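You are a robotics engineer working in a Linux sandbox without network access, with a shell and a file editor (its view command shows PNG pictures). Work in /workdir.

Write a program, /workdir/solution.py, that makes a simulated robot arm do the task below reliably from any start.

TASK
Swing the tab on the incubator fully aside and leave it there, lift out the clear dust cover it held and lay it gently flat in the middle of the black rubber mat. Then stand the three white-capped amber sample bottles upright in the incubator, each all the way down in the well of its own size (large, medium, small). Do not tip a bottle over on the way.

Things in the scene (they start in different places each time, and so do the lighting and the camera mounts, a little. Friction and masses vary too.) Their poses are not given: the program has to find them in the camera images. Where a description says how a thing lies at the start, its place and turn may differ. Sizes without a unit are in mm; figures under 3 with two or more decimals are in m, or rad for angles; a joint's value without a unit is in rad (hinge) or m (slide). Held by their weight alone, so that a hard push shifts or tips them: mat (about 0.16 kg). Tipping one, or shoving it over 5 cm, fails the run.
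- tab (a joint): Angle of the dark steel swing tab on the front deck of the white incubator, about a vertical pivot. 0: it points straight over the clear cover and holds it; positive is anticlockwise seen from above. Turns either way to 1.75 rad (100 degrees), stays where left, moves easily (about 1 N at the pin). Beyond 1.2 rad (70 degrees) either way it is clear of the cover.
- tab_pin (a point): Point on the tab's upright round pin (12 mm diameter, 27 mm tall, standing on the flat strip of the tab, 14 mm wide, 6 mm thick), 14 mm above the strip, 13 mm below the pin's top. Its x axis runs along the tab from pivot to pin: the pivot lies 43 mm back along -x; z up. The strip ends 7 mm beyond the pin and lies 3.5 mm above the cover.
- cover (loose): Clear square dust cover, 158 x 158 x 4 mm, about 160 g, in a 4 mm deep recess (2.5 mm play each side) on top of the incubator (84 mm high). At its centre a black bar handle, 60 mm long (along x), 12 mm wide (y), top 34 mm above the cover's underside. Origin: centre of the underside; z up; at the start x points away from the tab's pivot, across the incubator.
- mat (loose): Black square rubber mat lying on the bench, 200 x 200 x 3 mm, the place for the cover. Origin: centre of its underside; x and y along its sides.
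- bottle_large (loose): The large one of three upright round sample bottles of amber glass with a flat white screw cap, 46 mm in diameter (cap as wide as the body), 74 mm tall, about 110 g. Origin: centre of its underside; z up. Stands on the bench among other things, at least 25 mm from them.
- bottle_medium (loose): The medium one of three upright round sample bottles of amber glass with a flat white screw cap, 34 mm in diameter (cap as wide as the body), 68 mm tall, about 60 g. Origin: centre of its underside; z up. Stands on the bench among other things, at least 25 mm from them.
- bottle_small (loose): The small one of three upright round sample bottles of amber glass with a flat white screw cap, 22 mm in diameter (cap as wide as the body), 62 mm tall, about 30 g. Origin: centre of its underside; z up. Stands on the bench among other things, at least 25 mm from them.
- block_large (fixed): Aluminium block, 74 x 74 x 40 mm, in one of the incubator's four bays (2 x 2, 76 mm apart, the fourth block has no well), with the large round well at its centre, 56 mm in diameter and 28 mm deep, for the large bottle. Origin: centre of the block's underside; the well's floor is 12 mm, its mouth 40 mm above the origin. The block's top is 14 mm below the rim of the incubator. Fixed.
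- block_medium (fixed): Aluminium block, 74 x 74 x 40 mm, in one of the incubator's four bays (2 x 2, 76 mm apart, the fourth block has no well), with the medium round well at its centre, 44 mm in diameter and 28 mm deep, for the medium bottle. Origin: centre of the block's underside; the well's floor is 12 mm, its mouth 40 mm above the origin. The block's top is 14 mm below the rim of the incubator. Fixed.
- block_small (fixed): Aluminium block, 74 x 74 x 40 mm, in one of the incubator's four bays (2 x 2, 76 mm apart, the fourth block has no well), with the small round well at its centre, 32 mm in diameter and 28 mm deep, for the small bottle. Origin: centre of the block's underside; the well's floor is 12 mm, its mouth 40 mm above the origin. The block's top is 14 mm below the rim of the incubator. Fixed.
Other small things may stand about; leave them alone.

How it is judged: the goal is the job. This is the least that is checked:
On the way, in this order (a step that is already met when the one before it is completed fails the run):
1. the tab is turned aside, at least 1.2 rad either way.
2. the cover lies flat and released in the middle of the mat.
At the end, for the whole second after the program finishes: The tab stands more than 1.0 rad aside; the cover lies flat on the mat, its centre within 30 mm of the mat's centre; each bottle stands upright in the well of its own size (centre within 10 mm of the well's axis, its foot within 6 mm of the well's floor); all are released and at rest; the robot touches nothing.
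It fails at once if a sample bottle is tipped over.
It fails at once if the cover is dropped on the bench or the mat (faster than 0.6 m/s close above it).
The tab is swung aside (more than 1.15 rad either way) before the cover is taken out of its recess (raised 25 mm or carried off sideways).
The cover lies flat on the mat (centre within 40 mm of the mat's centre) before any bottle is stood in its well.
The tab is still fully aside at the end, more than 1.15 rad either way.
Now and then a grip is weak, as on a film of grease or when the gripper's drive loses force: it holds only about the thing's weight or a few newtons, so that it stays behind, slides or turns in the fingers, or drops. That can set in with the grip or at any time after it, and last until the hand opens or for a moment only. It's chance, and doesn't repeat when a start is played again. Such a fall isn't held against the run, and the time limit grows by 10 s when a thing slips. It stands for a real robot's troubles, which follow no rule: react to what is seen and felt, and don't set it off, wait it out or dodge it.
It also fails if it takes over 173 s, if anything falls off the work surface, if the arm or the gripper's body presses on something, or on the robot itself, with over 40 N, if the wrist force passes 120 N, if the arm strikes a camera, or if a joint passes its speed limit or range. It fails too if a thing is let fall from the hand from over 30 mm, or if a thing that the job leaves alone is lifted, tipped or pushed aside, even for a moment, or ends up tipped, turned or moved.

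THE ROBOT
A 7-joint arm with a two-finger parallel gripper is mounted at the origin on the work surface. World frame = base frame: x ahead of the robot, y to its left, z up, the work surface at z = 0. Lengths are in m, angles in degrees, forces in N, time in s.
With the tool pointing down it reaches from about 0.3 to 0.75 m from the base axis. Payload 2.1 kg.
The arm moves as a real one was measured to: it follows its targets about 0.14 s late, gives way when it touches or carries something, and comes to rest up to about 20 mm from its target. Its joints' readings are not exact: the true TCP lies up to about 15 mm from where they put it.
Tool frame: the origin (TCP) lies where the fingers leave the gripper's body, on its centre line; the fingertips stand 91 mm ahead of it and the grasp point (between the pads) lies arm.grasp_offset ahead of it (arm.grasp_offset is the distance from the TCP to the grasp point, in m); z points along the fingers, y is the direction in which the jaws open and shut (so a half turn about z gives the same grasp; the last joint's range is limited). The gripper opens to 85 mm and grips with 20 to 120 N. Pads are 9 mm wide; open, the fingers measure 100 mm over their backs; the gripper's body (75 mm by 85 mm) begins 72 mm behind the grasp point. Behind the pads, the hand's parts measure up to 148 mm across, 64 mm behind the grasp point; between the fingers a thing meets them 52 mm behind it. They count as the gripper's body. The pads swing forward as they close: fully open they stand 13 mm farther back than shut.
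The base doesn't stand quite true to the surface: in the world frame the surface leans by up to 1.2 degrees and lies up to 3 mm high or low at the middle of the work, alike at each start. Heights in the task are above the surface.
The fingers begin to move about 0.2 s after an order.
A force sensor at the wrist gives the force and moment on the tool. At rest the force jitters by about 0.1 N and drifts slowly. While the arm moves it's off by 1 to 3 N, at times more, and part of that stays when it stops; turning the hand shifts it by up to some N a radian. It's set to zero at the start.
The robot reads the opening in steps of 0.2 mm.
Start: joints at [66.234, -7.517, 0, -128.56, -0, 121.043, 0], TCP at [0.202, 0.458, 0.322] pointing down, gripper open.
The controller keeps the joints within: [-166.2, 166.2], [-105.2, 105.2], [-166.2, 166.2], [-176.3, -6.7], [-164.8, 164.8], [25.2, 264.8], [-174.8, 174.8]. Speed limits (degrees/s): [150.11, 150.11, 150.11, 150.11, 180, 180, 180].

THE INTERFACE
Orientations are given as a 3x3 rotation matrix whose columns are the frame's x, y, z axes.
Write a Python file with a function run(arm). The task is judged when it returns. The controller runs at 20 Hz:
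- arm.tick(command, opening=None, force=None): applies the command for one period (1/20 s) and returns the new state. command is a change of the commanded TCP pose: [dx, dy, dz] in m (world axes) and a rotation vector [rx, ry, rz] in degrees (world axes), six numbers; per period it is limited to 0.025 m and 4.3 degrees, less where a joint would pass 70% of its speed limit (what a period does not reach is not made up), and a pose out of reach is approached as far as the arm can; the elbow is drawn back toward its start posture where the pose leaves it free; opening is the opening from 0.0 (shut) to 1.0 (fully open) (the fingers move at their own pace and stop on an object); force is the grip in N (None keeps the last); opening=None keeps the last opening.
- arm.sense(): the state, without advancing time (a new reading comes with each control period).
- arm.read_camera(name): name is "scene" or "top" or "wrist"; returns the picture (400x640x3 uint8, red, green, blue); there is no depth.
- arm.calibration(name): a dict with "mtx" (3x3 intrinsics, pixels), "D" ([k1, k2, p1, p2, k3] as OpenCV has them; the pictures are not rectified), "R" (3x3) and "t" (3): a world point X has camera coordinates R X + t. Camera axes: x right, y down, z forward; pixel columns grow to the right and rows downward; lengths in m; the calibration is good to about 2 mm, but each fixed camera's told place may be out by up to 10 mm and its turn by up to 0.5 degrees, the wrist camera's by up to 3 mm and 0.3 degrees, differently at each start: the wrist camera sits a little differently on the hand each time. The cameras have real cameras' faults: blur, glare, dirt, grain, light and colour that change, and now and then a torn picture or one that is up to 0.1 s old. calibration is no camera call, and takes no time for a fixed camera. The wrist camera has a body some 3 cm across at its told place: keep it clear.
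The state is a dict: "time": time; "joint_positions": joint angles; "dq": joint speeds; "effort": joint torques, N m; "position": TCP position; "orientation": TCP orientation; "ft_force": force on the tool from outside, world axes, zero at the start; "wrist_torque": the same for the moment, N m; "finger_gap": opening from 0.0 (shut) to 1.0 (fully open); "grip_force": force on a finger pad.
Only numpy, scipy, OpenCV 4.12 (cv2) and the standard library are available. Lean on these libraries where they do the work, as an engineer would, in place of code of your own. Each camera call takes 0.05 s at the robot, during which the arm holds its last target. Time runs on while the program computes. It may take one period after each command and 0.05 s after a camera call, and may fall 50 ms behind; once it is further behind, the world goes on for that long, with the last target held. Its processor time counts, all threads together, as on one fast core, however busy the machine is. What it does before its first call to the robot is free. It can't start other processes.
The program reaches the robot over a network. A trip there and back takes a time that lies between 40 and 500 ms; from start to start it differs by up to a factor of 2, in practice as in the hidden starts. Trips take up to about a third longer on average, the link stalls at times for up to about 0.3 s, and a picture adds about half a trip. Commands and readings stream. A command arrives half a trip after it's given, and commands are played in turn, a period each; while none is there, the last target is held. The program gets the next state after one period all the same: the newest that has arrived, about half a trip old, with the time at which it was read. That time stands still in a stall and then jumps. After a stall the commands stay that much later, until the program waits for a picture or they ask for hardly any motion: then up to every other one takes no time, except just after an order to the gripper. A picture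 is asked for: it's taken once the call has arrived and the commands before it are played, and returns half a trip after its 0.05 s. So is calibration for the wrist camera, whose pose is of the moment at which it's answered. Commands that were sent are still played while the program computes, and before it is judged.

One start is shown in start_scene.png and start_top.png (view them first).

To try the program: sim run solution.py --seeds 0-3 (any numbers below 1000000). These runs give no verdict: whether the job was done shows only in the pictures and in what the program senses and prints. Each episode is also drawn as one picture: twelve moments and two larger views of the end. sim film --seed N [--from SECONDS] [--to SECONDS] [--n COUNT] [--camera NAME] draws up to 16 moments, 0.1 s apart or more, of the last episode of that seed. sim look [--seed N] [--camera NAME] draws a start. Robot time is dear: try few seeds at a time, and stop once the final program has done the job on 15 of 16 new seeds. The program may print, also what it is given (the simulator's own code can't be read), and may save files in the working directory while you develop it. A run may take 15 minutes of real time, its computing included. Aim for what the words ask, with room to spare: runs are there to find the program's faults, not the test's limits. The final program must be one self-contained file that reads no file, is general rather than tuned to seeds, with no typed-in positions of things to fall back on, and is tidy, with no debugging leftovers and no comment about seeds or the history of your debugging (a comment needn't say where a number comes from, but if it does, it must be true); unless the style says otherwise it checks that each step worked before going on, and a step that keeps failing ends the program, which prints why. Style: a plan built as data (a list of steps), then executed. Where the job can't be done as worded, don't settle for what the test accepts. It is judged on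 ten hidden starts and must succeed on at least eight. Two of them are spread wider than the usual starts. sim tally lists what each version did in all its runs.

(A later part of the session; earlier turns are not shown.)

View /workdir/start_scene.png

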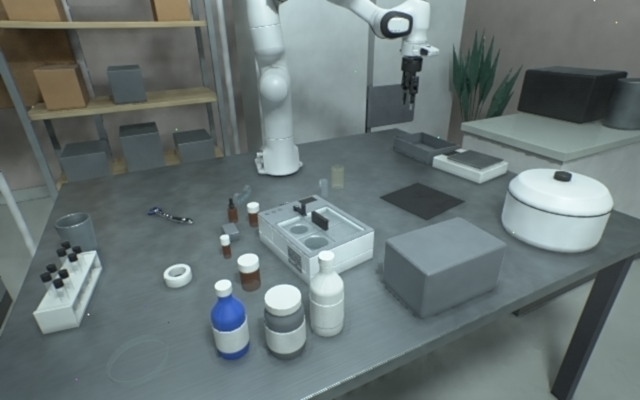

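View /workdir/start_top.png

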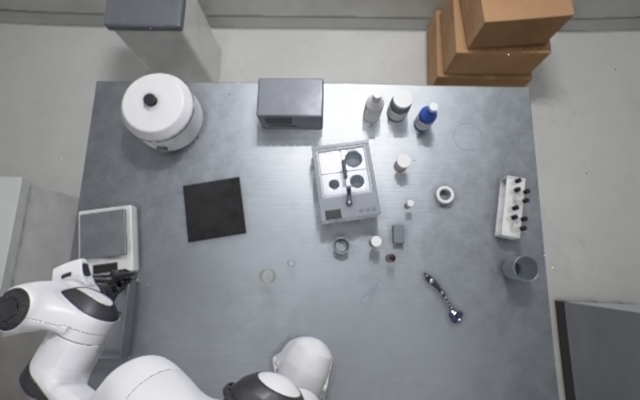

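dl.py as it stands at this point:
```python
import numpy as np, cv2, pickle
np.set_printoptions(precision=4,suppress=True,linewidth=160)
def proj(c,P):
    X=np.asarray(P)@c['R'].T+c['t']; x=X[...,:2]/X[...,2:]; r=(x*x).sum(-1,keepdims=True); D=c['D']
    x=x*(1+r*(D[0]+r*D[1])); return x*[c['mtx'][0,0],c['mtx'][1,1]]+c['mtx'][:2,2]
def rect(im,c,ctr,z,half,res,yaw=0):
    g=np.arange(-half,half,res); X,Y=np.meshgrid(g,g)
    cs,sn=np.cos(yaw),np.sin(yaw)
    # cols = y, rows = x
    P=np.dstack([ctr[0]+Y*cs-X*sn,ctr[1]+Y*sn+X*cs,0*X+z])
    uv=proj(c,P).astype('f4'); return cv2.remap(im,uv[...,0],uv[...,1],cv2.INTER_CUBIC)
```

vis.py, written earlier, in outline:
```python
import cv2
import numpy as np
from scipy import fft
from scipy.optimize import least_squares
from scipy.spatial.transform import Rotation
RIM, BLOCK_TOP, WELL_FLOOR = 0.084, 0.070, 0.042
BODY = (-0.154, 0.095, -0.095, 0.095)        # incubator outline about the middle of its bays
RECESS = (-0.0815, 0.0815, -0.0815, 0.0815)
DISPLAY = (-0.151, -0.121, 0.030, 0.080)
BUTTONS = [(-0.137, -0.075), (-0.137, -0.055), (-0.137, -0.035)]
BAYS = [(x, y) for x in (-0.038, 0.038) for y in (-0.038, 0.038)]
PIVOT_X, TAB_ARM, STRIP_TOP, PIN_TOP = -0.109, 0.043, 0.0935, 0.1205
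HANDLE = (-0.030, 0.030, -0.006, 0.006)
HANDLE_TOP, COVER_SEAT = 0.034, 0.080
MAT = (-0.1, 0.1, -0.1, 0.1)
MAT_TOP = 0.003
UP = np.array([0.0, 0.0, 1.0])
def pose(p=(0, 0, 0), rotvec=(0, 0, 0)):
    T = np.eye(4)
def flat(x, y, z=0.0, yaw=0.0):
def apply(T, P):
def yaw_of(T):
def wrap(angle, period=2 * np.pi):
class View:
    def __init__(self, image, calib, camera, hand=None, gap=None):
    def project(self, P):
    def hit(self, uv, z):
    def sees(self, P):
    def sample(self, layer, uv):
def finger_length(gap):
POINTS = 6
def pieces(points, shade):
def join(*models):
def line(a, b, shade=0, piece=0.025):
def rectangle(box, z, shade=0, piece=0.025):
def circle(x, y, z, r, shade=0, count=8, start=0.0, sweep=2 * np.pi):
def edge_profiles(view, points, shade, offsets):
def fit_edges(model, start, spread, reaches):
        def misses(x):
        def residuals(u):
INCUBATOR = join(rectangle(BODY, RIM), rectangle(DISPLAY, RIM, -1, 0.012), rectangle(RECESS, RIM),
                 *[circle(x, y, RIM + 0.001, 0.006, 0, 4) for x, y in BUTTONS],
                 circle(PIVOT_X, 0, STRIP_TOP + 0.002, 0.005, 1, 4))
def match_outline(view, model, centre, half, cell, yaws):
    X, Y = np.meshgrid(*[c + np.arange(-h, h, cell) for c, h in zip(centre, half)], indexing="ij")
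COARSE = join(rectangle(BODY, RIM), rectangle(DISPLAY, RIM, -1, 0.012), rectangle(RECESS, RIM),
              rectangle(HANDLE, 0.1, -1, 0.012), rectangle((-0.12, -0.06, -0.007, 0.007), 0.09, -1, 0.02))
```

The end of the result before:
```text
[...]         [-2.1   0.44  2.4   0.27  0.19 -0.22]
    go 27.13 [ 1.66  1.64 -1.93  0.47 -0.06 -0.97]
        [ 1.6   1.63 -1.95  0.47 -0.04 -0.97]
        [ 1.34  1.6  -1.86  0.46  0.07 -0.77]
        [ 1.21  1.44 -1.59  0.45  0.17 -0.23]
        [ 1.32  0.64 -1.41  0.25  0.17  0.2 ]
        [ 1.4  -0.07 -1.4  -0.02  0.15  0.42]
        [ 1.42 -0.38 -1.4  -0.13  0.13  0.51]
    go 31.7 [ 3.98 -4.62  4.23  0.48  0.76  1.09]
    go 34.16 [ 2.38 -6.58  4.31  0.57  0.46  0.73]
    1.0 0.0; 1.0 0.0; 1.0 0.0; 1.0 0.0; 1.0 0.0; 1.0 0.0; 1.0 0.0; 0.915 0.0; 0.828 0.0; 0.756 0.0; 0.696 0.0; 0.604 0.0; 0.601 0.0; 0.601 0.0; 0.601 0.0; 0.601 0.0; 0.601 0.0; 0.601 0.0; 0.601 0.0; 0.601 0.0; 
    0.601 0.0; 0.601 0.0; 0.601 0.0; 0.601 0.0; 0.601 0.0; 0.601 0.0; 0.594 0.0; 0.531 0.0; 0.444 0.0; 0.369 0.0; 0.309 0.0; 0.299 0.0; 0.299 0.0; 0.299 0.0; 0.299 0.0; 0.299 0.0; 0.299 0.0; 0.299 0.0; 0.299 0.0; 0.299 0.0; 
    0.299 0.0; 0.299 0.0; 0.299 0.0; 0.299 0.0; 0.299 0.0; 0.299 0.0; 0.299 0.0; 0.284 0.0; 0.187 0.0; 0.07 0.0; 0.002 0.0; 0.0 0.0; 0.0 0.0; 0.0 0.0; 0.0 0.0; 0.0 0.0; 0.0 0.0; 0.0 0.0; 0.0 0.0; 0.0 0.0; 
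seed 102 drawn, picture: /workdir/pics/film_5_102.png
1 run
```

```bash
cd /workdir; cat > kin.py <<'E'
import numpy as np
from scipy.spatial.transform import Rotation
DH=[(0,0.333,0),(0,0,-1),(0,0.316,1),(0.0825,0,1),(-0.0825,0.384,-1),(0,0,1),(0.088,0,1)]
def fk(q,tool=np.eye(4)):
    T=np.eye(4); ax=[]
    for (a,d,s),t in zip(DH,q):
        c=1-abs(s); ct,st=np.cos(t),np.sin(t)
        T=T@np.array([[ct,-st,0,a],[st*c,ct*c,-s,-s*d],[st*s,ct*s,c,c*d],[0,0,0,1]]); ax.append((T[:3,2],T[:3,3]))
    T=T@tool
    J=np.array([np.r_[np.cross(z,T[:3,3]-o),z] for z,o in ax]).T
    return T,J
E
cat > t2.py <<'E'
from kin import *; from dl import *
rec,log,I=pickle.load(open('d/s_3.pkl','rb'))
def H(s):
    T=np.eye(4);T[:3,:3]=s['orientation'];T[:3,3]=s['position'];return T
for i in (0,100,300,500): 
    s=log[i][1]; tool=np.linalg.inv(fk(np.radians(s['joint_positions']))[0])@H(s); print(tool[:3].ravel())
q0=np.radians([66.234, -7.517, 0, -128.56, -0, 121.043, 0]); q=q0.copy(); C=fk(q,tool)[0]
Q=[];E=[]
for c,s,_,_ in log:
    C[:3,3]+=c[:3]; C[:3,:3]=Rotation.from_rotvec(c[3:],degrees=True).as_matrix()@C[:3,:3]
    for k in range(3):
        T,J=fk(q,tool); e=np.r_[C[:3,3]-T[:3,3],Rotation.from_matrix(C[:3,:3]@T[:3,:3].T).as_rotvec()]
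        Ji=np.linalg.pinv(J); q=q+Ji@e+(np.eye(7)-Ji@J)@(q0-q)*0.02*(k==0)
    Q.append(np.degrees(q))
Q=np.array(Q); M=np.array([l[1]['joint_positions'] for l in log])
for i in range(0,len(log),8): print(i,round(log[i][1]['time'],2),np.round(M[i],2),np.round(Q[i]-M[i],2))
E
python t2.py
```

```text
[ 1.     -0.      0.      0.     -0.      1.     -0.     -0.     -0.      0.      1.      0.2078]
[ 1.     -0.      0.      0.      0.      1.     -0.     -0.     -0.      0.      1.      0.2078]
[ 1.     -0.     -0.     -0.      0.      1.     -0.     -0.      0.      0.      1.      0.2078]
[ 1.     -0.      0.      0.      0.      1.     -0.     -0.      0.      0.      1.      0.2078]
0 0.25 [  66.23   -7.52   -0.   -128.61    0.    121.04    0.  ] [ 0.    0.01  0.    0.05 -0.    0.01 -0.  ]
8 0.78 [  66.22   -7.52   -0.1  -128.63   -0.    121.04    0.  ] [-1.61 -1.51 -1.48 -1.75 -0.29  0.32  0.39]
16 1.18 [  63.87   -7.67   -2.34 -129.63    0.    121.04    0.  ] [-3.79 -4.02 -3.52 -3.96 -1.4   0.92  1.19]
24 1.59 [  57.75   -9.88   -6.95 -132.28   -0.54  121.16   -0.  ] [-4.18 -2.11 -5.14 -2.01 -2.43  1.38  1.78]
32 1.99 [  49.63  -10.33  -12.31 -132.94   -1.56  122.     -0.  ] [-2.72  2.83 -6.87  2.99 -1.38  0.86  1.68]
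40 2.39 [  41.26   -7.65  -17.08 -130.19   -1.61  122.87   -0.  ] [-0.04  8.95 -8.37  9.31  2.26 -0.78  0.77]
48 2.78 [  33.37    1.22  -19.88 -121.16    0.1   122.87    0.  ] [ 2.47  9.96 -9.14 11.13  6.12 -3.14 -0.05]
56 3.19 [  26.15   10.56  -20.26 -110.58    3.52  121.21    0.61] [ 5.62  6.89 -9.58  8.06  6.16 -3.73 -0.54]
64 3.58 [  21.83   15.56  -19.04 -104.17    4.55  119.39    1.74] [  9.09   2.4  -10.32   2.38   5.24  -2.13  -1.49]
72 3.99 [  19.44   15.95  -16.35 -103.39    4.55  119.15    2.41] [ 11.05   1.93 -12.52   1.6    5.05  -1.86  -2.04]
80 4.87 [  17.13   15.95  -13.88 -103.26    4.55  119.15    2.61] [ 12.82   1.65 -14.22   1.22   4.68  -1.75  -5.  ]
88 5.25 [  15.37   15.95  -11.63 -103.24    4.39  119.15   -0.19] [ 13.56   0.75 -14.72   0.31   3.91  -1.39 -13.15]
96 5.67 [  13.     15.95   -8.56 -103.24    3.46  119.15  -12.86] [ 14.7   -0.47 -15.55  -0.96   3.68  -0.91 -16.8 ]
104 6.07 [  10.93   15.91   -5.59 -103.24    2.57  119.15  -29.96] [ 15.6   -1.68 -16.28  -2.34   3.47  -0.43 -18.15]
112 6.47 [   9.25   15.16   -3.   -104.1     1.84  119.15  -48.5 ] [ 16.37  -2.01 -17.02  -2.72   3.32  -0.03 -16.91]
120 6.86 [   8.33   14.35   -1.44 -105.08    1.43  119.15  -61.18] [ 16.78  -1.95 -17.41  -2.62   3.19   0.24 -17.07]
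128 7.26 [   7.71   13.89   -0.33 -105.72    1.17  119.15  -72.65] [ 17.38  -1.77 -18.25  -2.33   3.3    0.34 -10.65]
136 7.66 [   7.49   13.48    0.19 -106.22    1.03  119.15  -79.26] [ 17.82  -1.34 -19.01  -1.82   3.49   0.33  -4.08]
144 8.67 [   7.49   13.44    0.2  -106.28    1.02  119.15  -79.84] [ 18.    -1.29 -19.21  -1.77   3.55   0.33  -3.5 ]
152 9.06 [   7.49   13.44    0.2  -106.28    1.02  119.15  -79.84] [ 18.37  -1.29 -19.72  -1.82   3.66   0.34  -0.19]
160 9.45 [   7.38   13.43    0.2  -106.31    1.02  119.15  -76.9 ] [ 19.13  -1.29 -20.68  -1.9    3.88   0.37   4.9 ]
168 9.86 [   7.38   13.34   -0.19 -106.42    1.02  119.15  -67.95] [ 20.01  -1.23 -21.64  -1.94   4.17   0.4    7.86]
176 10.26 [   7.38   13.23   -0.78 -106.57    1.02  119.15  -55.38] [ 21.07  -1.13 -22.69  -1.98   4.52   0.44  10.24]
184 10.67 [   7.69   13.1    -1.72 -106.75    1.02  119.15  -39.5 ] [ 21.96  -0.99 -23.61  -2.     4.93   0.48  11.5 ]
192 11.07 [   8.21   12.96   -2.85 -106.94    1.02  119.15  -21.82] [ 22.72  -0.82 -24.48  -2.     5.37   0.5   12.31]
200 11.43 [   8.58   12.84   -3.83 -107.11    1.02  119.15   -4.54] [ 23.68  -0.63 -25.57  -2.     5.83   0.51  14.04]
208 11.73 [   8.8    12.75   -4.55 -107.25    1.02  119.15    9.9 ] [ 24.78  -0.43 -26.91  -2.01   6.32   0.5   18.28]
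216 12.27 [   8.95   12.63   -5.4  -107.43    1.02  119.15   30.09] [ 25.88  -0.17 -28.03  -1.96   6.8    0.48  15.6 ]
224 12.64 [   8.97   12.56   -5.97 -107.55    1.02  119.15   46.52] [ 27.     0.06 -29.23  -1.93   7.26   0.45  14.67]
232 13.07 [   8.97   12.47   -6.49 -107.67    1.02  119.15   63.57] [ 27.96   0.29 -30.2   -1.87   7.66   0.41  10.29]
240 13.47 [   8.97   12.41   -6.83 -107.76    1.02  119.15   76.81] [ 28.65   0.48 -30.93  -1.82   7.96   0.38   6.08]
248 13.87 [   8.96   12.37   -6.99 -107.83    1.02  119.15   86.43] [ 29.02   0.59 -31.32  -1.77   8.12   0.36   1.01]
256 14.27 [   8.69   12.35   -6.99 -107.86    1.02  119.15   91.42] [ 29.31   0.61 -31.35  -1.74   8.13   0.36  -3.59]
264 14.66 [   8.27   12.34   -6.7  -107.86    1.02  119.15   92.15] [ 29.71   0.62 -31.63  -1.74   8.12   0.36  -4.32]
272 15.65 [   7.25   12.32   -5.61 -107.86    1.02  119.15   92.25] [ 30.4    0.8  -32.32  -1.49   8.15   0.3   -7.42]
280 16.06 [   6.48   12.32   -4.45 -107.86    1.02  119.15   88.58] [ 29.92   1.41 -31.96  -0.51   8.21   0.03 -15.34]
288 16.46 [   5.32   12.32   -2.85 -107.86    1.02  119.24   75.59] [ 29.24   2.31 -31.28   0.97   8.24  -0.46 -19.42]
296 16.86 [   4.14   12.32   -1.07 -107.52    1.02  119.26   58.54] [ 28.33   3.32 -30.49   2.34   8.17  -0.94 -21.53]
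304 17.23 [   3.09   12.73    0.58 -106.68    0.78  119.26   41.28] [ 27.4    3.85 -29.7    3.13   8.24  -1.39 -22.1 ]
312 17.66 [   2.17   14.07    2.16 -105.04    0.29  119.26   22.86] [ 26.86   3.21 -29.45   2.73   8.53  -1.74 -16.82]
320 18.05 [   1.85   14.88    2.88 -103.98    0.03  119.26   11.44] [ 26.61   2.68 -29.45   2.16   8.7   -1.87 -10.52]
328 18.44 [   1.84   15.18    2.96 -103.59    0.    119.26    7.8 ] [ 26.61   2.37 -29.52   1.77   8.73  -1.87  -6.87]
336 19.31 [   1.84   15.19    2.96 -103.58    0.    119.26    7.59] [ 26.59   2.45 -29.53   1.92   8.67  -2.01  -6.73]
344 19.71 [   1.84   15.3     2.96 -103.23   -0.06  118.86    7.35] [ 26.43   2.98 -29.55   2.84   8.26  -2.62  -6.96]
352 20.08 [   1.84   15.79    2.92 -102.13   -0.56  117.96    6.99] [ 26.36   2.84 -29.52   2.36   8.41  -2.13  -6.74]
360 20.5 [   1.94   16.16    2.72 -101.56   -0.81  117.62    6.83] [ 26.33   2.41 -29.3    1.67   8.48  -1.71  -6.39]
368 21.44 [   2.5    16.18    2.27 -101.55   -0.82  117.62    6.83] [ 25.85   2.29 -28.81   1.38   8.45  -1.48  -6.25]
376 21.84 [   2.63   16.31    2.11 -101.55   -0.82  117.62    6.83] [ 25.58   2.99 -28.43   0.15   8.92   0.5   -6.52]
384 22.25 [   2.86   17.81    1.86 -101.65   -0.82  118.4     6.83] [ 25.08   2.96 -27.77  -1.39   9.74   2.7   -7.  ]
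392 22.65 [   3.06   19.54    1.63 -102.97   -0.82  121.35    6.83] [ 24.6    2.42 -27.15  -1.1   10.38   1.87  -7.37]
400 23.05 [   3.23   20.45    1.44 -103.77   -0.82  123.03    6.83] [ 24.34   1.63 -26.85  -0.39  10.41   0.41  -7.39]
408 23.45 [   3.36   20.48    1.3  -103.8    -0.82  123.1     6.83] [ 24.14   1.58 -26.64  -0.37  10.38   0.34  -7.37]
416 24.28 [   3.48   20.48    1.17 -103.82   -0.82  123.24    6.83] [ 24.17   0.96 -26.48  -1.62  10.43   1.59  -7.28]
424 24.67 [   3.51   20.48    1.13 -104.67   -0.82  124.8     6.83] [ 24.35   0.16 -26.48  -2.19  10.48   1.29  -7.15]
432 25.06 [   3.53   20.48    1.12 -105.31   -0.82  125.77    6.83] [ 24.54  -0.66 -26.59  -2.24  10.39   0.36  -6.93]
440 25.48 [   3.53   19.94    1.12 -105.72   -0.82  125.82    6.83] [ 24.71  -0.79 -26.72  -2.19  10.34  -0.01  -6.73]
448 25.85 [   3.53   19.21    1.12 -106.36   -0.82  125.82    6.83] [ 26.29  -4.37 -27.35  -7.47   8.49   2.01  -5.41]
456 26.27 [   3.84   15.      1.12 -112.69   -0.82  127.51    6.83] [ 28.02  -6.36 -28.2   -9.11   5.36   2.78  -2.97]
464 26.67 [   4.16    9.49    1.12 -120.11   -0.82  129.41    6.83] [ 28.25  -1.59 -28.61  -2.62   5.     1.14  -2.67]
472 27.07 [   4.17    8.72    1.12 -121.16   -0.82  129.78    6.83] [ 28.54  -0.8  -28.93  -1.57   5.07   0.77  -2.72]
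480 27.92 [   4.17    8.72    1.12 -121.17   -0.82  129.82    6.83] [ 28.75  -0.38 -29.12  -1.38   5.9    0.95  -2.35]
488 28.28 [   4.17    8.72    1.12 -121.25   -0.82  130.07    7.4 ] [ 28.85   0.16 -29.21  -1.     6.98   0.82  -2.63]
496 28.72 [   4.22    8.72    1.12 -121.31   -0.41  130.18    7.89] [ 28.78   0.7  -29.22  -0.53   7.48   0.57  -3.68]
504 29.12 [   4.23    8.72    1.12 -121.31   -0.07  130.18    7.89] [ 28.74   1.24 -29.26  -0.1    7.46   0.41  -4.43]
512 29.95 [   4.24    8.8     1.   -121.31   -0.07  130.18    7.89] [ 26.91  -0.81 -31.42   0.37   6.41  -1.93  -4.96]
520 30.35 [   2.08    7.84   -2.58 -120.27   -0.06  128.57    7.  ] [ 23.86  -2.   -33.2    4.02   5.2   -7.16  -6.34]
528 30.76 [  -4.58    5.5    -7.23 -114.8     0.28  121.02    3.18] [ 24.89   2.71 -32.97   7.24   6.62  -6.87  -6.05]
536 31.16 [  -9.98    5.62   -9.52 -108.17    0.82  114.88    0.89] [ 28.58   3.78 -31.44   3.29   6.92  -2.6   -4.73]
544 31.56 [ -10.83    6.53   -9.31 -106.66    0.91  114.05    0.75] [ 29.27   2.85 -31.47   1.77   6.8   -1.77  -4.55]
552 32.4 [ -12.06    6.63   -8.01 -106.56    0.91  114.05    0.75] [ 29.71   2.   -33.48   0.8    6.37  -1.52  -4.25]
560 32.78 [ -14.82    6.64   -8.01 -106.56    0.91  113.94    0.75] [ 27.72  -0.04 -38.41  -1.75   5.38  -0.75  -3.72]
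568 33.19 [ -22.62    6.63  -12.   -106.86    0.91  113.89    0.52] [ 28.59   2.8  -39.32   0.5    8.16  -1.42  -5.48]
576 33.61 [ -30.02    6.64  -14.64 -106.84    1.46  113.89   -0.06] [ 33.47   4.28 -37.25   1.7    8.89  -1.86  -5.67]
584 34.01 [ -31.51    6.63  -13.89 -106.71    1.56  113.89   -0.07] [ 34.6    4.19 -37.59   1.57   8.66  -1.84  -5.59]
592 34.83 [ -33.52    6.63  -11.78 -106.68    1.56  113.89   -0.07] [ 36.33   4.12 -39.37   1.53   8.56  -1.83  -5.52]
600 35.25 [ -34.77    6.64  -10.49 -106.66    1.56  113.89   -0.07] [ 37.34   4.07 -40.41   1.51   8.48  -1.82  -5.47]
608 35.66 [ -36.07    6.64   -9.14 -106.64    1.56  113.89   -0.07] [ 38.46   4.03 -41.54   1.49   8.42  -1.81  -5.42]
616 36.5 [ -37.27    6.64   -7.91 -106.62    1.56  113.89   -0.07] [ 39.5    3.99 -42.61   1.47   8.37  -1.8   -5.39]
624 36.9 [ -38.18    6.64   -6.97 -106.61    1.56  113.89   -0.07] [ 40.29   3.96 -43.41   1.45   8.33  -1.8   -5.36]
632 37.73 [ -39.34    6.63   -5.78 -106.59    1.56  113.89   -0.07] [ 41.35   3.94 -44.48   1.44   8.3   -1.79  -5.34]
640 38.12 [ -39.75    6.64   -5.35 -106.59    1.56  113.89   -0.07] [ 41.68   3.92 -44.83   1.44   8.27  -1.79  -5.32]
648 38.53 [ -40.36    6.63   -4.72 -106.59    1.56  113.89   -0.07] [ 42.23   3.91 -45.38   1.43   8.25  -1.79  -5.31]
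```

```bash
cd /workdir; cat > t2.py <<'E'
from kin import *; from dl import *
tool=np.eye(4);tool[2,3]=0.2078
for f in (3,0):
  rec,log=pickle.load(open(f'd/s_{f}.pkl','rb'))[:2]
  if f==0: break
  q0=np.radians([66.234, -7.517, 0, -128.56, -0, 121.043, 0]); C=fk(q0,tool)[0]
  Cs=[]
  for c,s,_,_ in log:
    C[:3,3]+=c[:3]; C[:3,:3]=Rotation.from_rotvec(c[3:],degrees=True).as_matrix()@C[:3,:3]; Cs.append(C.copy())
  for i in list(range(330,512,3))+[74,144,268,548,590,645]:
    s=log[i][1]; q=np.radians(s['joint_positions']); T,J=fk(q,tool); C=Cs[i-6]
    e=np.r_[C[:3,3]-T[:3,3],Rotation.from_matrix(C[:3,:3]@T[:3,:3].T).as_rotvec()]
    d=np.degrees(np.linalg.solve(np.delete(J,2,1),e))
    print(i,round(s['time'],2),np.round(d,2),np.round(s['joint_positions']-log[i-3][1]['joint_positions'],2))
E
python t2.py
cat > t3.py <<'E'
from vis import *; from dl import *; import time
def cam(c):
    T=np.eye(4);T[:3,:3]=c['R'].T;T[:3,3]=-c['R'].T@c['t'];return T
def H(s):
    T=np.eye(4);T[:3,:3]=s['orientation'];T[:3,3]=s['position'];return T
rec,log,I=pickle.load(open('d/s_3.pkl','rb'))
out=[]
for n,im,c,s in rec[1:]:
    v=View(im,c,cam(c),H(s),s['finger_gap']*0.085); im=im.copy()
    t=time.process_time()
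    if len(out)<8:
        b=match_outline(v,COARSE,I[:2,3],(0.2,0.2),0.002,yaw_of(I)+np.radians(np.arange(-6,7,1.5)))
        T0=flat(b[1],b[2],0,b[3])
        x,sh=fit_edges(lambda x:[(v,apply(T0@pose(x[:3],x[3:]),INCUBATOR[0]),INCUBATOR[1])],np.zeros(6),[.004,.004,.01,.02,.02,.02],(6,3,2,1.5))
        T=T0@pose(x[:3],x[3:]); print(np.array(b),apply(T,(0,0,RIM))*1000,Rotation.from_matrix(T[:3,:3]).as_euler('xyz',degrees=True),round(sh,2),round(time.process_time()-t,2))
        P=apply(T,INCUBATOR[0][:,::3]).reshape(-1,3)
        for u in v.project(P[v.sees(P)]): cv2.circle(im,(round(u[0]),round(u[1])),0,(255,0,0),1)
    g=np.mgrid[-0.6:0.6:0.006,-0.6:0.6:0.006].reshape(2,-1).T; P=np.c_[g+s['position'][:2],0*g[:,0]]
    for u in v.project(P[~v.sees(P)]): cv2.circle(im,(round(u[0]),round(u[1])),0,(0,255,0),1)
    out.append(im)
out.pop(4)
cv2.imwrite('m.png',np.vstack([np.hstack(out[i:i+3]) for i in range(0,12,3)])[...,::-1])
E
python t3.py
```

View /workdir/m.png

```text
330 18.55 [ 0.04  0.71  1.63 -0.93 -1.4  -0.52] [ 0.    0.01  0.    0.01 -0.    0.   -0.16]
333 18.69 [ 0.04  0.71  1.63 -0.93 -1.4  -0.47] [ 0.   -0.   -0.    0.   -0.    0.   -0.05]
336 19.31 [ 0.04  0.71  1.63 -0.93 -1.4  -0.42] [-0.    0.    0.    0.   -0.   -0.   -0.05]
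339 19.46 [ 0.04  0.71  1.63 -0.93 -1.4  -0.42] [ 0. -0.  0.  0.  0. -0. -0.]
342 19.61 [ 0.04  0.75  1.67 -1.03 -1.38 -0.34] [ 0.    0.03 -0.    0.12 -0.   -0.16 -0.12]
345 19.76 [ 0.04  0.84  1.8  -1.17 -1.43 -0.31] [ 0.    0.13  0.    0.37 -0.13 -0.37 -0.17]
348 19.91 [ 0.05  0.87  1.82 -1.24 -1.45 -0.29] [-0.    0.2  -0.    0.46 -0.21 -0.4  -0.15]
351 20.03 [ 0.08  0.9   1.88 -1.33 -1.51 -0.28] [-0.    0.18 -0.02  0.37 -0.17 -0.28 -0.11]
354 20.21 [ 0.14  0.83  1.79 -1.35 -1.46 -0.21] [ 0.    0.23 -0.06  0.4  -0.18 -0.27 -0.13]
357 20.27 [ 0.16  0.86  1.86 -1.45 -1.52 -0.17] [ 0.    0.06 -0.02  0.1  -0.04 -0.06 -0.03]
360 20.5 [ 0.2   0.75  1.71 -1.42 -1.45 -0.13] [ 0.1   0.15 -0.13  0.2  -0.09 -0.1  -0.04]
363 20.66 [ 0.21  0.71  1.65 -1.44 -1.41 -0.07] [ 0.09  0.02 -0.08  0.02 -0.02 -0.01 -0.  ]
366 21.35 [ 0.12  0.66  1.56 -1.34 -1.36 -0.08] [ 0.46 -0.   -0.37 -0.   -0.    0.    0.  ]
369 21.5 [ 0.16  0.58  1.44 -1.35 -1.29 -0.01] [-0.    0.   -0.01  0.   -0.   -0.   -0.  ]
372 21.65 [ 0.19  0.53  1.36 -1.33 -1.24  0.03] [ 0.03  0.   -0.04  0.    0.    0.    0.  ]
375 21.78 [ 0.19  0.56  1.21 -1.31 -1.01  0.02] [ 0.07  0.06 -0.08 -0.   -0.    0.   -0.  ]
378 21.95 [ 0.18  0.49  0.82 -1.3  -0.38  0.01] [ 0.1   0.31 -0.1  -0.    0.   -0.   -0.  ]
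381 22.09 [ 0.18  0.35  0.27 -1.29  0.47  0.02] [ 0.08  0.5  -0.09 -0.    0.    0.06 -0.  ]
384 22.25 [ 0.17  0.04 -0.27 -1.29  0.84  0.03] [ 0.09  0.76 -0.1  -0.1  -0.    0.72  0.  ]
387 22.38 [ 0.17 -0.09 -0.55 -1.3   1.04  0.05] [ 0.07  0.65 -0.08 -0.36  0.    0.97 -0.  ]
390 22.55 [ 0.16 -0.26 -0.54 -1.31  0.91  0.08] [ 0.08  0.71 -0.1  -0.61 -0.    1.28  0.  ]
393 22.68 [ 0.16 -0.2  -0.61 -1.32  1.06  0.1 ] [ 0.06  0.45 -0.07 -0.43  0.    0.86  0.  ]
396 22.85 [ 0.16 -0.28 -0.53 -1.32  0.91  0.12] [ 0.08  0.5  -0.09 -0.46 -0.    0.95 -0.  ]
399 22.99 [ 0.15 -0.28 -0.53 -1.32  0.93  0.12] [ 0.06  0.26 -0.06 -0.22  0.    0.47 -0.  ]
402 23.15 [ 0.15 -0.32 -0.51 -1.3   0.88  0.11] [ 0.06  0.09 -0.06 -0.06 -0.    0.15 -0.  ]
405 23.28 [ 0.15 -0.32 -0.51 -1.28  0.86  0.1 ] [ 0.04  0.   -0.05 -0.   -0.    0.02  0.  ]
408 23.45 [ 0.15 -0.32 -0.51 -1.25  0.86  0.08] [ 0.05 -0.   -0.06  0.    0.    0.   -0.  ]
411 24.03 [ 0.14 -0.32 -0.51 -1.21  0.85  0.05] [ 0.11  0.   -0.11 -0.   -0.    0.   -0.  ]
414 24.18 [ 0.14 -0.32 -0.51 -1.21  0.85  0.05] [ 0.  0. -0.  0. -0.  0. -0.]
417 24.32 [ 0.14 -0.41 -0.67 -1.17  0.87  0.06] [ 0.01 -0.   -0.02 -0.06  0.    0.22  0.  ]
420 24.48 [ 0.14 -0.71 -0.99 -1.07  0.92  0.08] [ 0.02 -0.   -0.02 -0.33  0.    0.66 -0.  ]
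423 24.62 [ 0.13 -0.99 -1.24 -0.98  0.96  0.09] [ 0.01  0.   -0.01 -0.38 -0.    0.64  0.  ]
426 24.77 [ 0.12 -1.28 -1.47 -0.88  0.96  0.11] [ 0.01 -0.   -0.01 -0.37 -0.    0.58 -0.  ]
429 24.93 [ 0.12 -1.57 -1.7  -0.78  0.95  0.12] [ 0.01  0.   -0.   -0.27  0.    0.41 -0.  ]
432 25.06 [ 0.11 -1.85 -1.96 -0.67  0.97  0.12] [ 0.   -0.   -0.   -0.11 -0.    0.16 -0.  ]
435 25.23 [ 0.11 -2.06 -2.12 -0.56  0.95  0.13] [-0.   -0.09 -0.   -0.11  0.    0.05  0.  ]
438 25.37 [ 0.11 -2.12 -2.17 -0.45  0.87  0.13] [ 0.   -0.23 -0.   -0.15  0.    0.    0.  ]
441 25.52 [ 0.1  -2.07 -2.11 -0.34  0.75  0.13] [ 0.   -0.34 -0.   -0.22 -0.   -0.    0.  ]
444 25.68 [ 0.1  -2.   -2.03 -0.23  0.63  0.13] [-0.   -0.31 -0.   -0.22  0.    0.   -0.  ]
447 25.82 [ 0.1  -1.97 -1.98 -0.16  0.59  0.13] [ 0.   -0.23  0.   -0.24 -0.    0.   -0.  ]
450 25.97 [ 0.13 -2.49 -2.71 -0.14  1.04  0.2 ] [ 0.04 -0.61 -0.   -0.95 -0.    0.1   0.  ]
453 26.12 [ 0.14 -3.12 -3.5  -0.1   1.35  0.33] [ 0.11 -1.41 -0.   -2.19  0.    0.64  0.  ]
456 26.27 [ 0.14 -3.25 -3.63 -0.06  1.43  0.49] [ 0.17 -2.27  0.   -3.32  0.    0.95  0.  ]
459 26.42 [ 0.16 -3.25 -3.66 -0.01  1.5   0.64] [ 0.15 -2.31  0.   -3.19  0.    0.84 -0.  ]
462 26.57 [ 0.17 -2.81 -3.1   0.02  1.39  0.77] [ 0.12 -2.17  0.   -2.9  -0.    0.73 -0.  ]
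465 26.73 [ 0.17 -2.04 -2.13  0.03  1.12  0.82] [ 0.05 -1.45 -0.   -1.87 -0.    0.48  0.  ]
468 26.88 [ 0.17 -1.7  -1.68  0.03  0.96  0.82] [ 0.   -0.34  0.   -0.45  0.    0.16  0.  ]
471 27.02 [ 0.17 -1.7  -1.62  0.03  0.9   0.82] [-0.   -0.    0.   -0.06 -0.    0.06 -0.  ]
474 27.61 [ 0.17 -1.7  -1.62  0.03  0.89  0.82] [-0.   -0.   -0.   -0.    0.    0.01  0.  ]
477 27.75 [ 0.17 -1.7  -1.62  0.03  0.89  0.82] [ 0. -0.  0. -0. -0.  0. -0.]
480 27.92 [ 0.17 -1.7  -1.61  0.03  0.85  0.82] [-0.    0.   -0.   -0.   -0.    0.04  0.  ]
483 28.07 [ 0.19 -1.52 -1.49  0.29  0.89  1.  ] [ 0.    0.   -0.   -0.03 -0.    0.1   0.11]
486 28.22 [ 0.21 -1.34 -1.36  0.55  0.9   0.99] [ 0.    0.    0.   -0.04  0.    0.11  0.3 ]
489 28.37 [ 0.22 -1.16 -1.23  0.81  0.92  0.93] [ 0.01 -0.    0.   -0.04  0.    0.09  0.34]
492 28.52 [ 0.22 -0.99 -1.09  0.97  0.93  0.89] [ 0.02 -0.   -0.   -0.03  0.1   0.05  0.25]
495 28.63 [ 0.22 -0.81 -0.96  1.05  0.93  0.9 ] [ 0.01 -0.    0.   -0.01  0.18  0.01  0.06]
498 28.81 [ 0.22 -0.63 -0.82  1.05  0.91  0.8 ] [ 0.01  0.    0.   -0.    0.27 -0.    0.  ]
501 28.96 [ 0.22 -0.45 -0.66  1.08  0.86  0.62] [ 0.    0.   -0.    0.    0.15 -0.   -0.  ]
504 29.12 [ 0.21 -0.28 -0.5   1.12  0.81  0.43] [ 0.    0.    0.    0.    0.05  0.   -0.  ]
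507 29.7 [ 0.19 -0.18 -0.34  1.12  0.77  0.24] [ 0.01  0.08 -0.    0.    0.   -0.    0.  ]
510 29.86 [ 0.19  0.   -0.19  1.06  0.72  0.04] [-0. -0. -0. -0. -0. -0. -0.]
74 4.56 [ 0.03  0.38  1.35 -0.07 -1.4   1.08] [-2.27  0.    2.38  0.14  0.   -0.    0.22]
144 8.67 [ 0.02 -1.92 -1.83 -1.02  0.48 -0.47] [ 0.   -0.    0.   -0.    0.    0.   -0.06]
268 15.46 [ 0.12 -1.96 -1.91  0.13  0.92  1.01] [-0.83 -0.02  0.87 -0.   -0.   -0.    0.08]
548 32.19 [-0.23  0.64  1.56  1.29 -1.38 -0.81] [-1.15  0.05  1.16  0.09 -0.    0.   -0.  ]
590 34.76 [-0.29  0.47  1.36  1.1  -1.16 -0.44] [-1.41  0.    1.36  0.03 -0.   -0.   -0.  ]
645 38.38 [-0.18  0.35  1.26  0.17 -1.14  0.21] [-0.24 -0.    0.24  0.   -0.    0.   -0.  ]
[ 0.4966  0.626   0.036  -0.0873] [626.0585  35.9145  83.2968] [-0.3057 -0.681  -4.9748] 0.78 0.09
[ 0.5058  0.63    0.034  -0.0873] [629.703   34.1214  82.6442] [ 0.3122 -0.2423 -5.1172] 0.67 0.1
[ 0.4975  0.628   0.036  -0.0873] [628.2952  37.0503  83.8903] [-1.3141 -1.198  -4.8858] 0.78 0.09
[ 0.496   0.626   0.034  -0.0873] [625.9138  34.7629  83.504 ] [-0.5807 -0.6647 -4.9634] 0.81 0.08
[ 0.5185  0.626   0.034  -0.0873] [625.8669  34.87    83.5588] [-0.4633 -0.677  -4.9399] 0.76 0.14
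[ 0.4273  0.626   0.034  -0.0873] [625.4205  33.8147  83.9178] [ 0.3958 -0.7679 -5.1199] 0.73 0.16
[ 0.3308  0.626   0.034  -0.0873] [625.4105  35.2838  84.3554] [-0.7853 -0.938  -4.8765] 0.78 0.08
[ 0.3288  0.626   0.034  -0.0873] [625.133   35.4265  83.8349] [-0.8033 -0.998  -4.8525] 0.69 0.09
```

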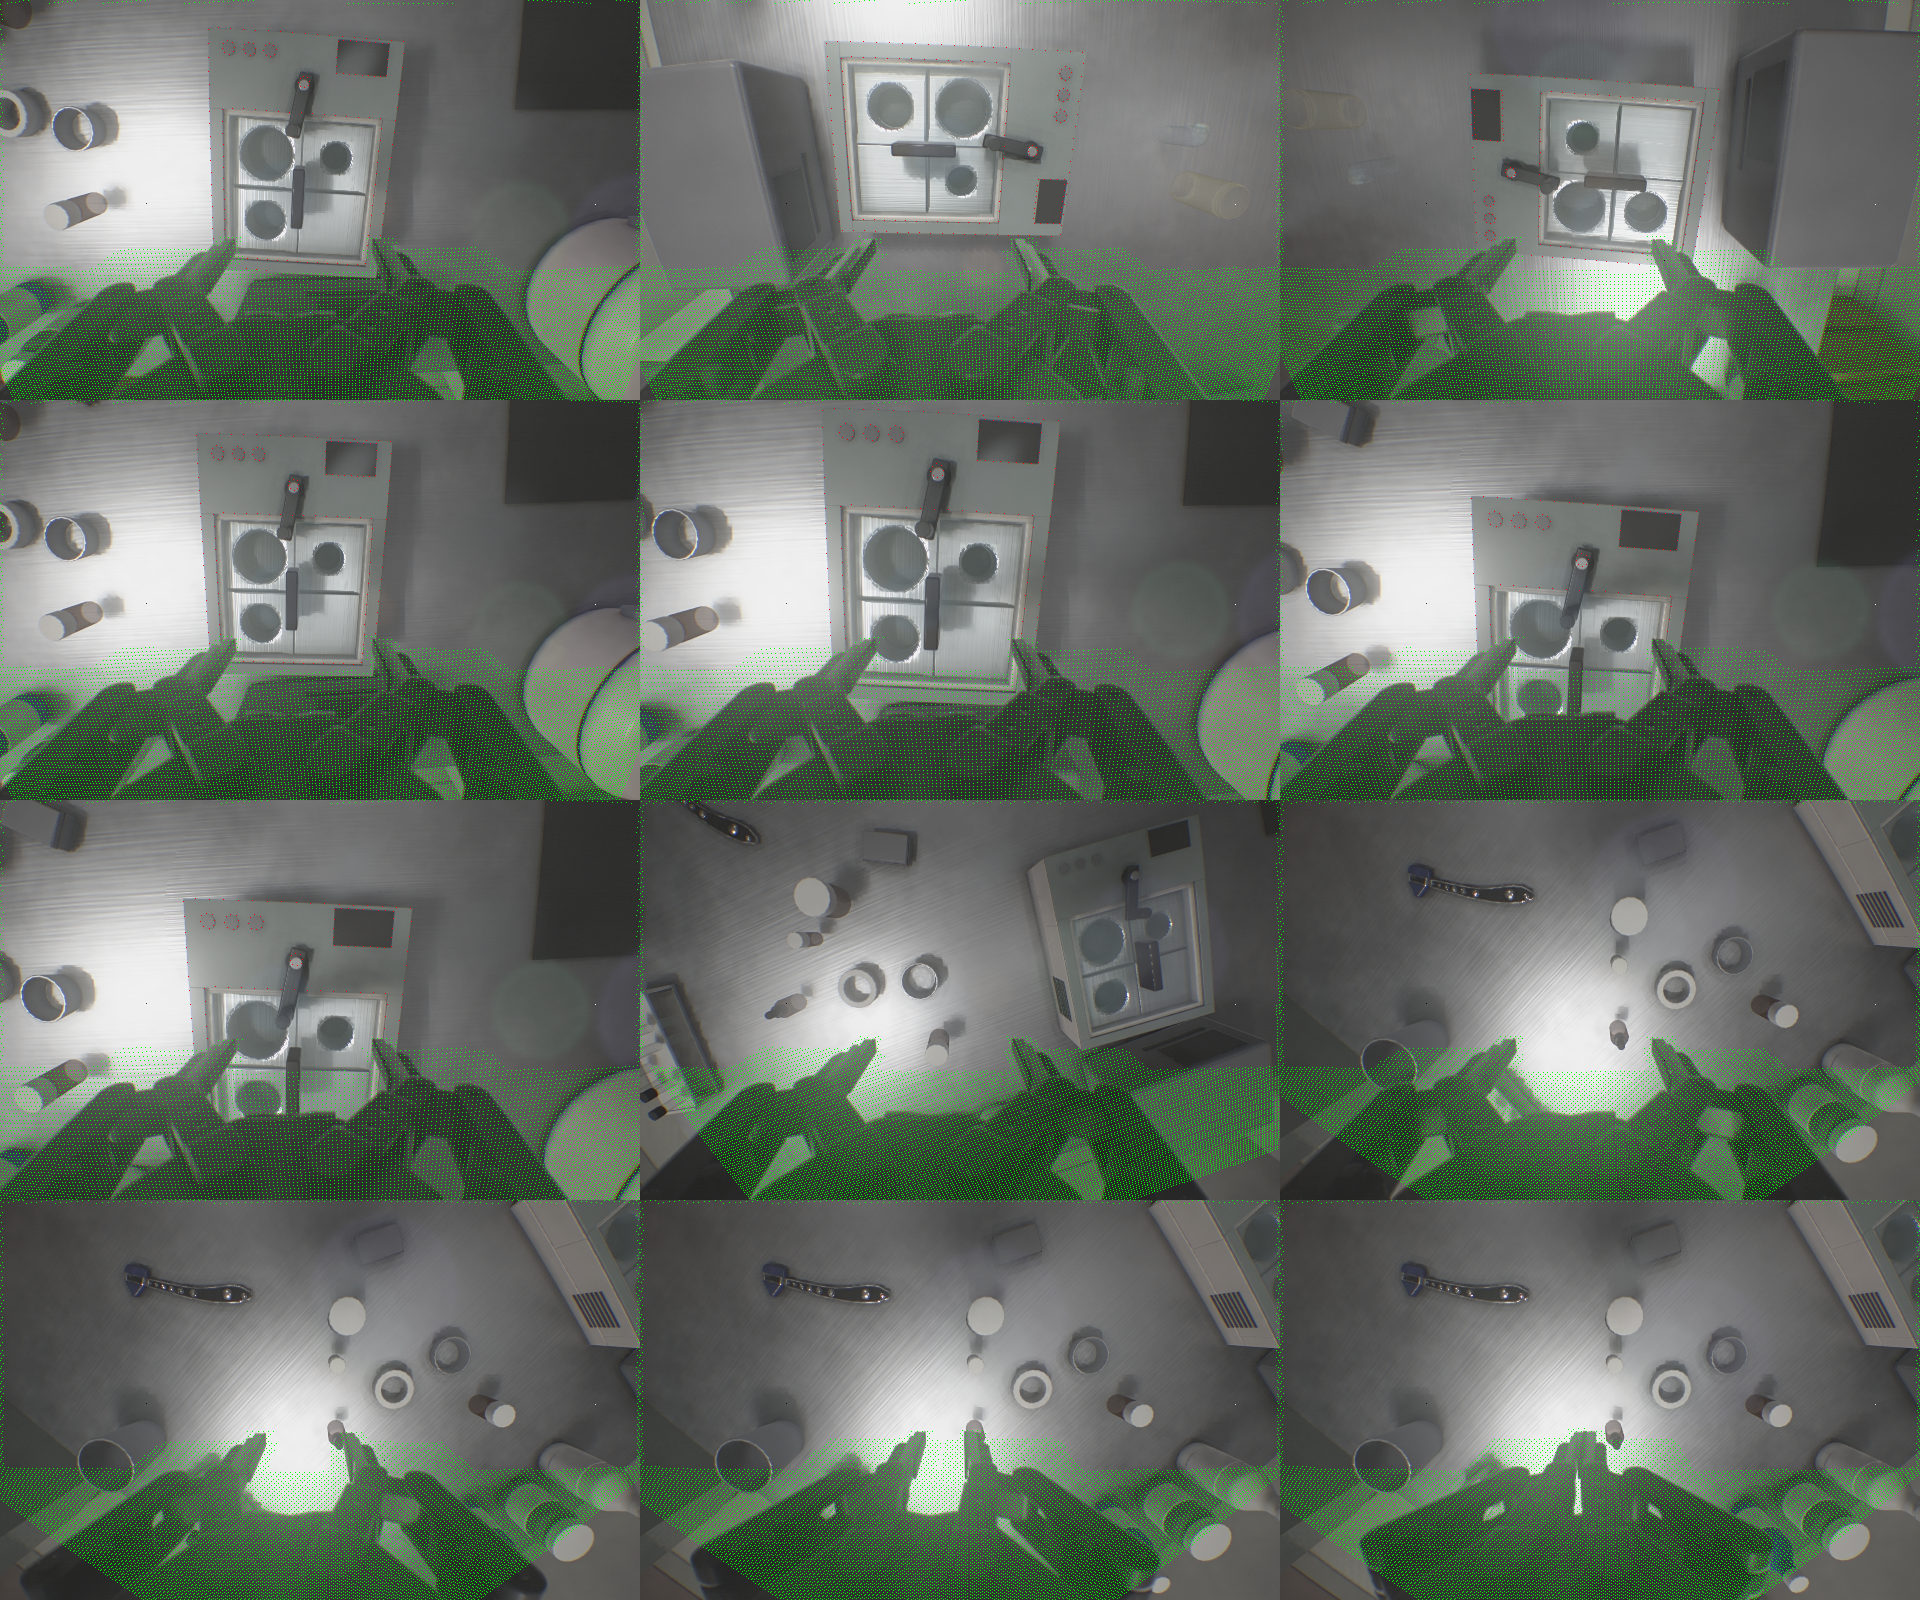

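```bash
cd /workdir; cat > t2.py <<'E'
from kin import *; from dl import *
from scipy.optimize import least_squares
tool=np.eye(4);tool[2,3]=0.2078
rec,log=pickle.load(open(f'd/s_3.pkl','rb'))[:2]
q0=np.radians([66.234, -7.517, 0, -128.56, -0, 121.043, 0]); C=fk(q0,tool)[0]
Cs=[]
for c,s,_,_ in log:
    C[:3,3]+=c[:3]; C[:3,:3]=Rotation.from_rotvec(c[3:],degrees=True).as_matrix()@C[:3,:3]; Cs.append(C.copy())
for L in (0.107,):
  t2=np.eye(4); t2[2,3]=L
  for i in list(range(330,512,3))+[74,144,268,548,590,645]:
    s=log[i][1]; q=np.radians(s['joint_positions']); T,J=fk(q,tool); C=Cs[i-6]
    e=np.r_[C[:3,3]-T[:3,3],Rotation.from_matrix(C[:3,:3]@T[:3,:3].T).as_rotvec()]
    d=np.insert(np.linalg.solve(np.delete(J,2,1),e),2,0); J2=fk(q,t2)[1]
    K=np.diag([40,30,50,25,35,25,10])+J2.T@np.diag([750,750,750,15,15,15])@J2
    print(i,np.round(K@d,2),np.round(s['joint_positions']-log[i-3][1]['joint_positions'],2))
E
python t2.py
```

```text
330 [-0.   -0.87 -0.06  2.48 -0.9  -0.16 -0.35] [ 0.    0.01  0.    0.01 -0.    0.   -0.16]
333 [-0.02 -0.86 -0.07  2.47 -0.89 -0.16 -0.33] [ 0.   -0.   -0.    0.   -0.    0.   -0.05]
336 [-0.03 -0.86 -0.08  2.47 -0.89 -0.16 -0.31] [-0.    0.    0.    0.   -0.   -0.   -0.05]
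339 [-0.03 -0.86 -0.08  2.47 -0.89 -0.16 -0.31] [ 0. -0.  0.  0.  0. -0. -0.]
342 [-0.07 -0.8  -0.13  2.5  -0.96 -0.13 -0.29] [ 0.    0.03 -0.    0.12 -0.   -0.16 -0.12]
345 [-0.11 -0.66 -0.18  2.58 -1.09 -0.13 -0.29] [ 0.    0.13  0.    0.37 -0.13 -0.37 -0.17]
348 [-0.1  -0.57 -0.18  2.54 -1.14 -0.15 -0.29] [-0.    0.2  -0.    0.46 -0.21 -0.4  -0.15]
351 [ 0.01 -0.61 -0.1   2.62 -1.22 -0.16 -0.3 ] [-0.    0.18 -0.02  0.37 -0.17 -0.28 -0.11]
354 [ 0.36 -0.7   0.18  2.54 -1.21 -0.17 -0.29] [ 0.    0.23 -0.06  0.4  -0.18 -0.27 -0.13]
357 [ 0.47 -0.72  0.26  2.62 -1.29 -0.18 -0.29] [ 0.    0.06 -0.02  0.1  -0.04 -0.06 -0.03]
360 [ 0.71 -0.86  0.46  2.51 -1.25 -0.17 -0.27] [ 0.1   0.15 -0.13  0.2  -0.09 -0.1  -0.04]
363 [ 0.72 -0.89  0.47  2.45 -1.25 -0.17 -0.26] [ 0.09  0.02 -0.08  0.02 -0.02 -0.01 -0.  ]
366 [ 0.24 -0.92  0.08  2.36 -1.2  -0.17 -0.22] [ 0.46 -0.   -0.37 -0.   -0.    0.    0.  ]
369 [ 0.5  -0.97  0.29  2.24 -1.18 -0.17 -0.2 ] [-0.    0.   -0.01  0.   -0.   -0.   -0.  ]
372 [ 0.65 -1.02  0.42  2.16 -1.15 -0.16 -0.19] [ 0.03  0.   -0.04  0.    0.    0.    0.  ]
375 [ 0.66 -0.49  0.42  1.71 -1.14 -0.13 -0.2 ] [ 0.07  0.06 -0.08 -0.   -0.    0.   -0.  ]
378 [ 0.65  0.05  0.41  1.07 -1.12  0.11 -0.2 ] [ 0.1   0.31 -0.1  -0.    0.   -0.   -0.  ]
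381 [ 0.67  0.62  0.42  0.26 -1.12  0.43 -0.2 ] [ 0.08  0.5  -0.09 -0.    0.    0.06 -0.  ]
384 [ 0.69  0.5   0.44 -0.32 -1.11  0.47 -0.19] [ 0.09  0.76 -0.1  -0.1  -0.    0.72  0.  ]
387 [ 0.71  0.68  0.45 -0.79 -1.12  0.46 -0.19] [ 0.07  0.65 -0.08 -0.36  0.    0.97 -0.  ]
390 [ 0.71 -0.28  0.46 -0.23 -1.13  0.5  -0.18] [ 0.08  0.71 -0.1  -0.61 -0.    1.28  0.  ]
393 [ 0.7   0.23  0.45 -0.6  -1.14  0.5  -0.18] [ 0.06  0.45 -0.07 -0.43  0.    0.86  0.  ]
396 [ 0.7  -0.48  0.45 -0.08 -1.14  0.54 -0.18] [ 0.08  0.5  -0.09 -0.46 -0.    0.95 -0.  ]
399 [ 0.7  -0.5   0.45 -0.06 -1.13  0.55 -0.18] [ 0.06  0.26 -0.06 -0.22  0.    0.47 -0.  ]
402 [ 0.69 -0.76  0.45  0.11 -1.11  0.56 -0.18] [ 0.06  0.09 -0.06 -0.06 -0.    0.15 -0.  ]
405 [ 0.68 -0.74  0.45  0.09 -1.1   0.55 -0.18] [ 0.04  0.   -0.05 -0.   -0.    0.02  0.  ]
408 [ 0.68 -0.74  0.45  0.09 -1.08  0.54 -0.18] [ 0.05 -0.   -0.06  0.    0.    0.   -0.  ]
411 [ 0.66 -0.74  0.44  0.09 -1.05  0.54 -0.19] [ 0.11  0.   -0.11 -0.   -0.    0.   -0.  ]
414 [ 0.67 -0.74  0.45  0.09 -1.04  0.54 -0.19] [ 0.  0. -0.  0. -0.  0. -0.]
417 [ 0.68 -0.72  0.46 -0.17 -1.01  0.47 -0.18] [ 0.01 -0.   -0.02 -0.06  0.    0.22  0.  ]
420 [ 0.67 -1.28  0.46 -0.3  -0.92  0.44 -0.16] [ 0.02 -0.   -0.02 -0.33  0.    0.66 -0.  ]
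423 [ 0.66 -2.06  0.47 -0.19 -0.84  0.47 -0.14] [ 0.01  0.   -0.01 -0.38 -0.    0.64  0.  ]
426 [ 0.65 -2.88  0.48 -0.03 -0.75  0.49 -0.12] [ 0.01 -0.   -0.01 -0.37 -0.    0.58 -0.  ]
429 [ 0.64 -3.7   0.48  0.13 -0.66  0.5  -0.1 ] [ 0.01  0.   -0.   -0.27  0.    0.41 -0.  ]
432 [ 0.64 -4.43  0.49  0.18 -0.57  0.51 -0.08] [ 0.   -0.   -0.   -0.11 -0.    0.16 -0.  ]
435 [ 0.64 -4.98  0.51  0.26 -0.47  0.5  -0.06] [-0.   -0.09 -0.   -0.11  0.    0.05  0.  ]
438 [ 0.64 -5.07  0.52  0.21 -0.37  0.43 -0.05] [ 0.   -0.23 -0.   -0.15  0.    0.    0.  ]
441 [ 0.63 -4.84  0.52  0.08 -0.28  0.33 -0.03] [ 0.   -0.34 -0.   -0.22 -0.   -0.    0.  ]
444 [ 0.62 -4.64  0.52  0.02 -0.18  0.24 -0.01] [-0.   -0.31 -0.   -0.22  0.    0.   -0.  ]
447 [ 0.63 -4.62  0.53  0.07 -0.11  0.23  0.  ] [ 0.   -0.23  0.   -0.24 -0.    0.   -0.  ]
450 [ 0.79 -5.2   0.67 -0.57 -0.08  0.3   0.03] [ 0.04 -0.61 -0.   -0.95 -0.    0.1   0.  ]
453 [ 0.84 -5.89  0.72 -1.36 -0.03  0.24  0.08] [ 0.11 -1.41 -0.   -2.19  0.    0.64  0.  ]
456 [ 0.74 -5.89  0.63 -1.67  0.03  0.23  0.16] [ 0.17 -2.27  0.   -3.32  0.    0.95  0.  ]
459 [ 0.76 -5.48  0.65 -2.09  0.09  0.19  0.23] [ 0.15 -2.31  0.   -3.19  0.    0.84 -0.  ]
462 [ 0.76 -4.73  0.63 -1.76  0.14  0.25  0.29] [ 0.12 -2.17  0.   -2.9  -0.    0.73 -0.  ]
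465 [ 0.71 -3.82  0.59 -0.76  0.17  0.41  0.32] [ 0.05 -1.45 -0.   -1.87 -0.    0.48  0.  ]
468 [ 0.7  -3.55  0.58 -0.18  0.17  0.48  0.32] [ 0.   -0.34  0.   -0.45  0.    0.16  0.  ]
471 [ 0.7  -3.67  0.58 -0.03  0.17  0.49  0.32] [-0.   -0.    0.   -0.06 -0.    0.06 -0.  ]
474 [ 0.7  -3.67  0.58 -0.03  0.17  0.48  0.32] [-0.   -0.   -0.   -0.    0.    0.01  0.  ]
477 [ 0.7  -3.67  0.58 -0.03  0.17  0.48  0.32] [ 0. -0.  0. -0. -0.  0. -0.]
480 [ 0.7  -3.65  0.58 -0.05  0.17  0.45  0.32] [-0.    0.   -0.   -0.   -0.    0.04  0.  ]
483 [ 0.76 -3.2   0.63 -0.12  0.43  0.46  0.43] [ 0.    0.   -0.   -0.03 -0.    0.1   0.11]
486 [ 0.86 -2.78  0.72 -0.15  0.65  0.48  0.47] [ 0.    0.    0.   -0.04  0.    0.11  0.3 ]
489 [ 0.91 -2.37  0.78 -0.17  0.87  0.49  0.49] [ 0.01 -0.    0.   -0.04  0.    0.09  0.34]
492 [ 0.91 -1.97  0.78 -0.19  1.    0.49  0.5 ] [ 0.02 -0.   -0.   -0.03  0.1   0.05  0.25]
495 [ 0.93 -1.55  0.8  -0.23  1.08  0.5   0.51] [ 0.01 -0.    0.   -0.01  0.18  0.01  0.06]
498 [ 0.97 -1.14  0.83 -0.25  1.06  0.48  0.47] [ 0.01  0.    0.   -0.    0.27 -0.    0.  ]
501 [ 1.   -0.75  0.86 -0.26  1.06  0.46  0.4 ] [ 0.    0.   -0.    0.    0.15 -0.   -0.  ]
504 [ 1.   -0.37  0.87 -0.25  1.06  0.43  0.32] [ 0.    0.    0.    0.    0.05  0.   -0.  ]
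507 [ 0.94 -0.38  0.83  0.03  1.03  0.48  0.24] [ 0.01  0.08 -0.    0.    0.   -0.    0.  ]
510 [0.96 0.   0.85 0.04 0.94 0.46 0.15] [-0. -0. -0. -0. -0. -0. -0.]
74 [ 0.32 -1.72  0.14  2.63  0.1  -0.17  0.43] [-2.27  0.    2.38  0.14  0.   -0.    0.22]
144 [-0.06 -4.57 -0.11  0.2  -0.98  0.11 -0.34] [ 0.   -0.    0.   -0.    0.    0.   -0.06]
268 [ 0.22 -4.71  0.07  0.37  0.3   0.44  0.43] [-0.83 -0.02  0.87 -0.   -0.   -0.    0.08]
548 [-0.42 -1.1  -0.24  2.56  1.01 -0.14 -0.16] [-1.15  0.05  1.16  0.09 -0.    0.   -0.  ]
590 [-0.86 -1.53 -0.65  2.62  0.86 -0.01 -0.01] [-1.41  0.    1.36  0.03 -0.   -0.   -0.  ]
645 [-0.89 -1.78 -0.75  2.65  0.12 -0.    0.15] [-0.24 -0.    0.24  0.   -0.    0.   -0.  ]
```

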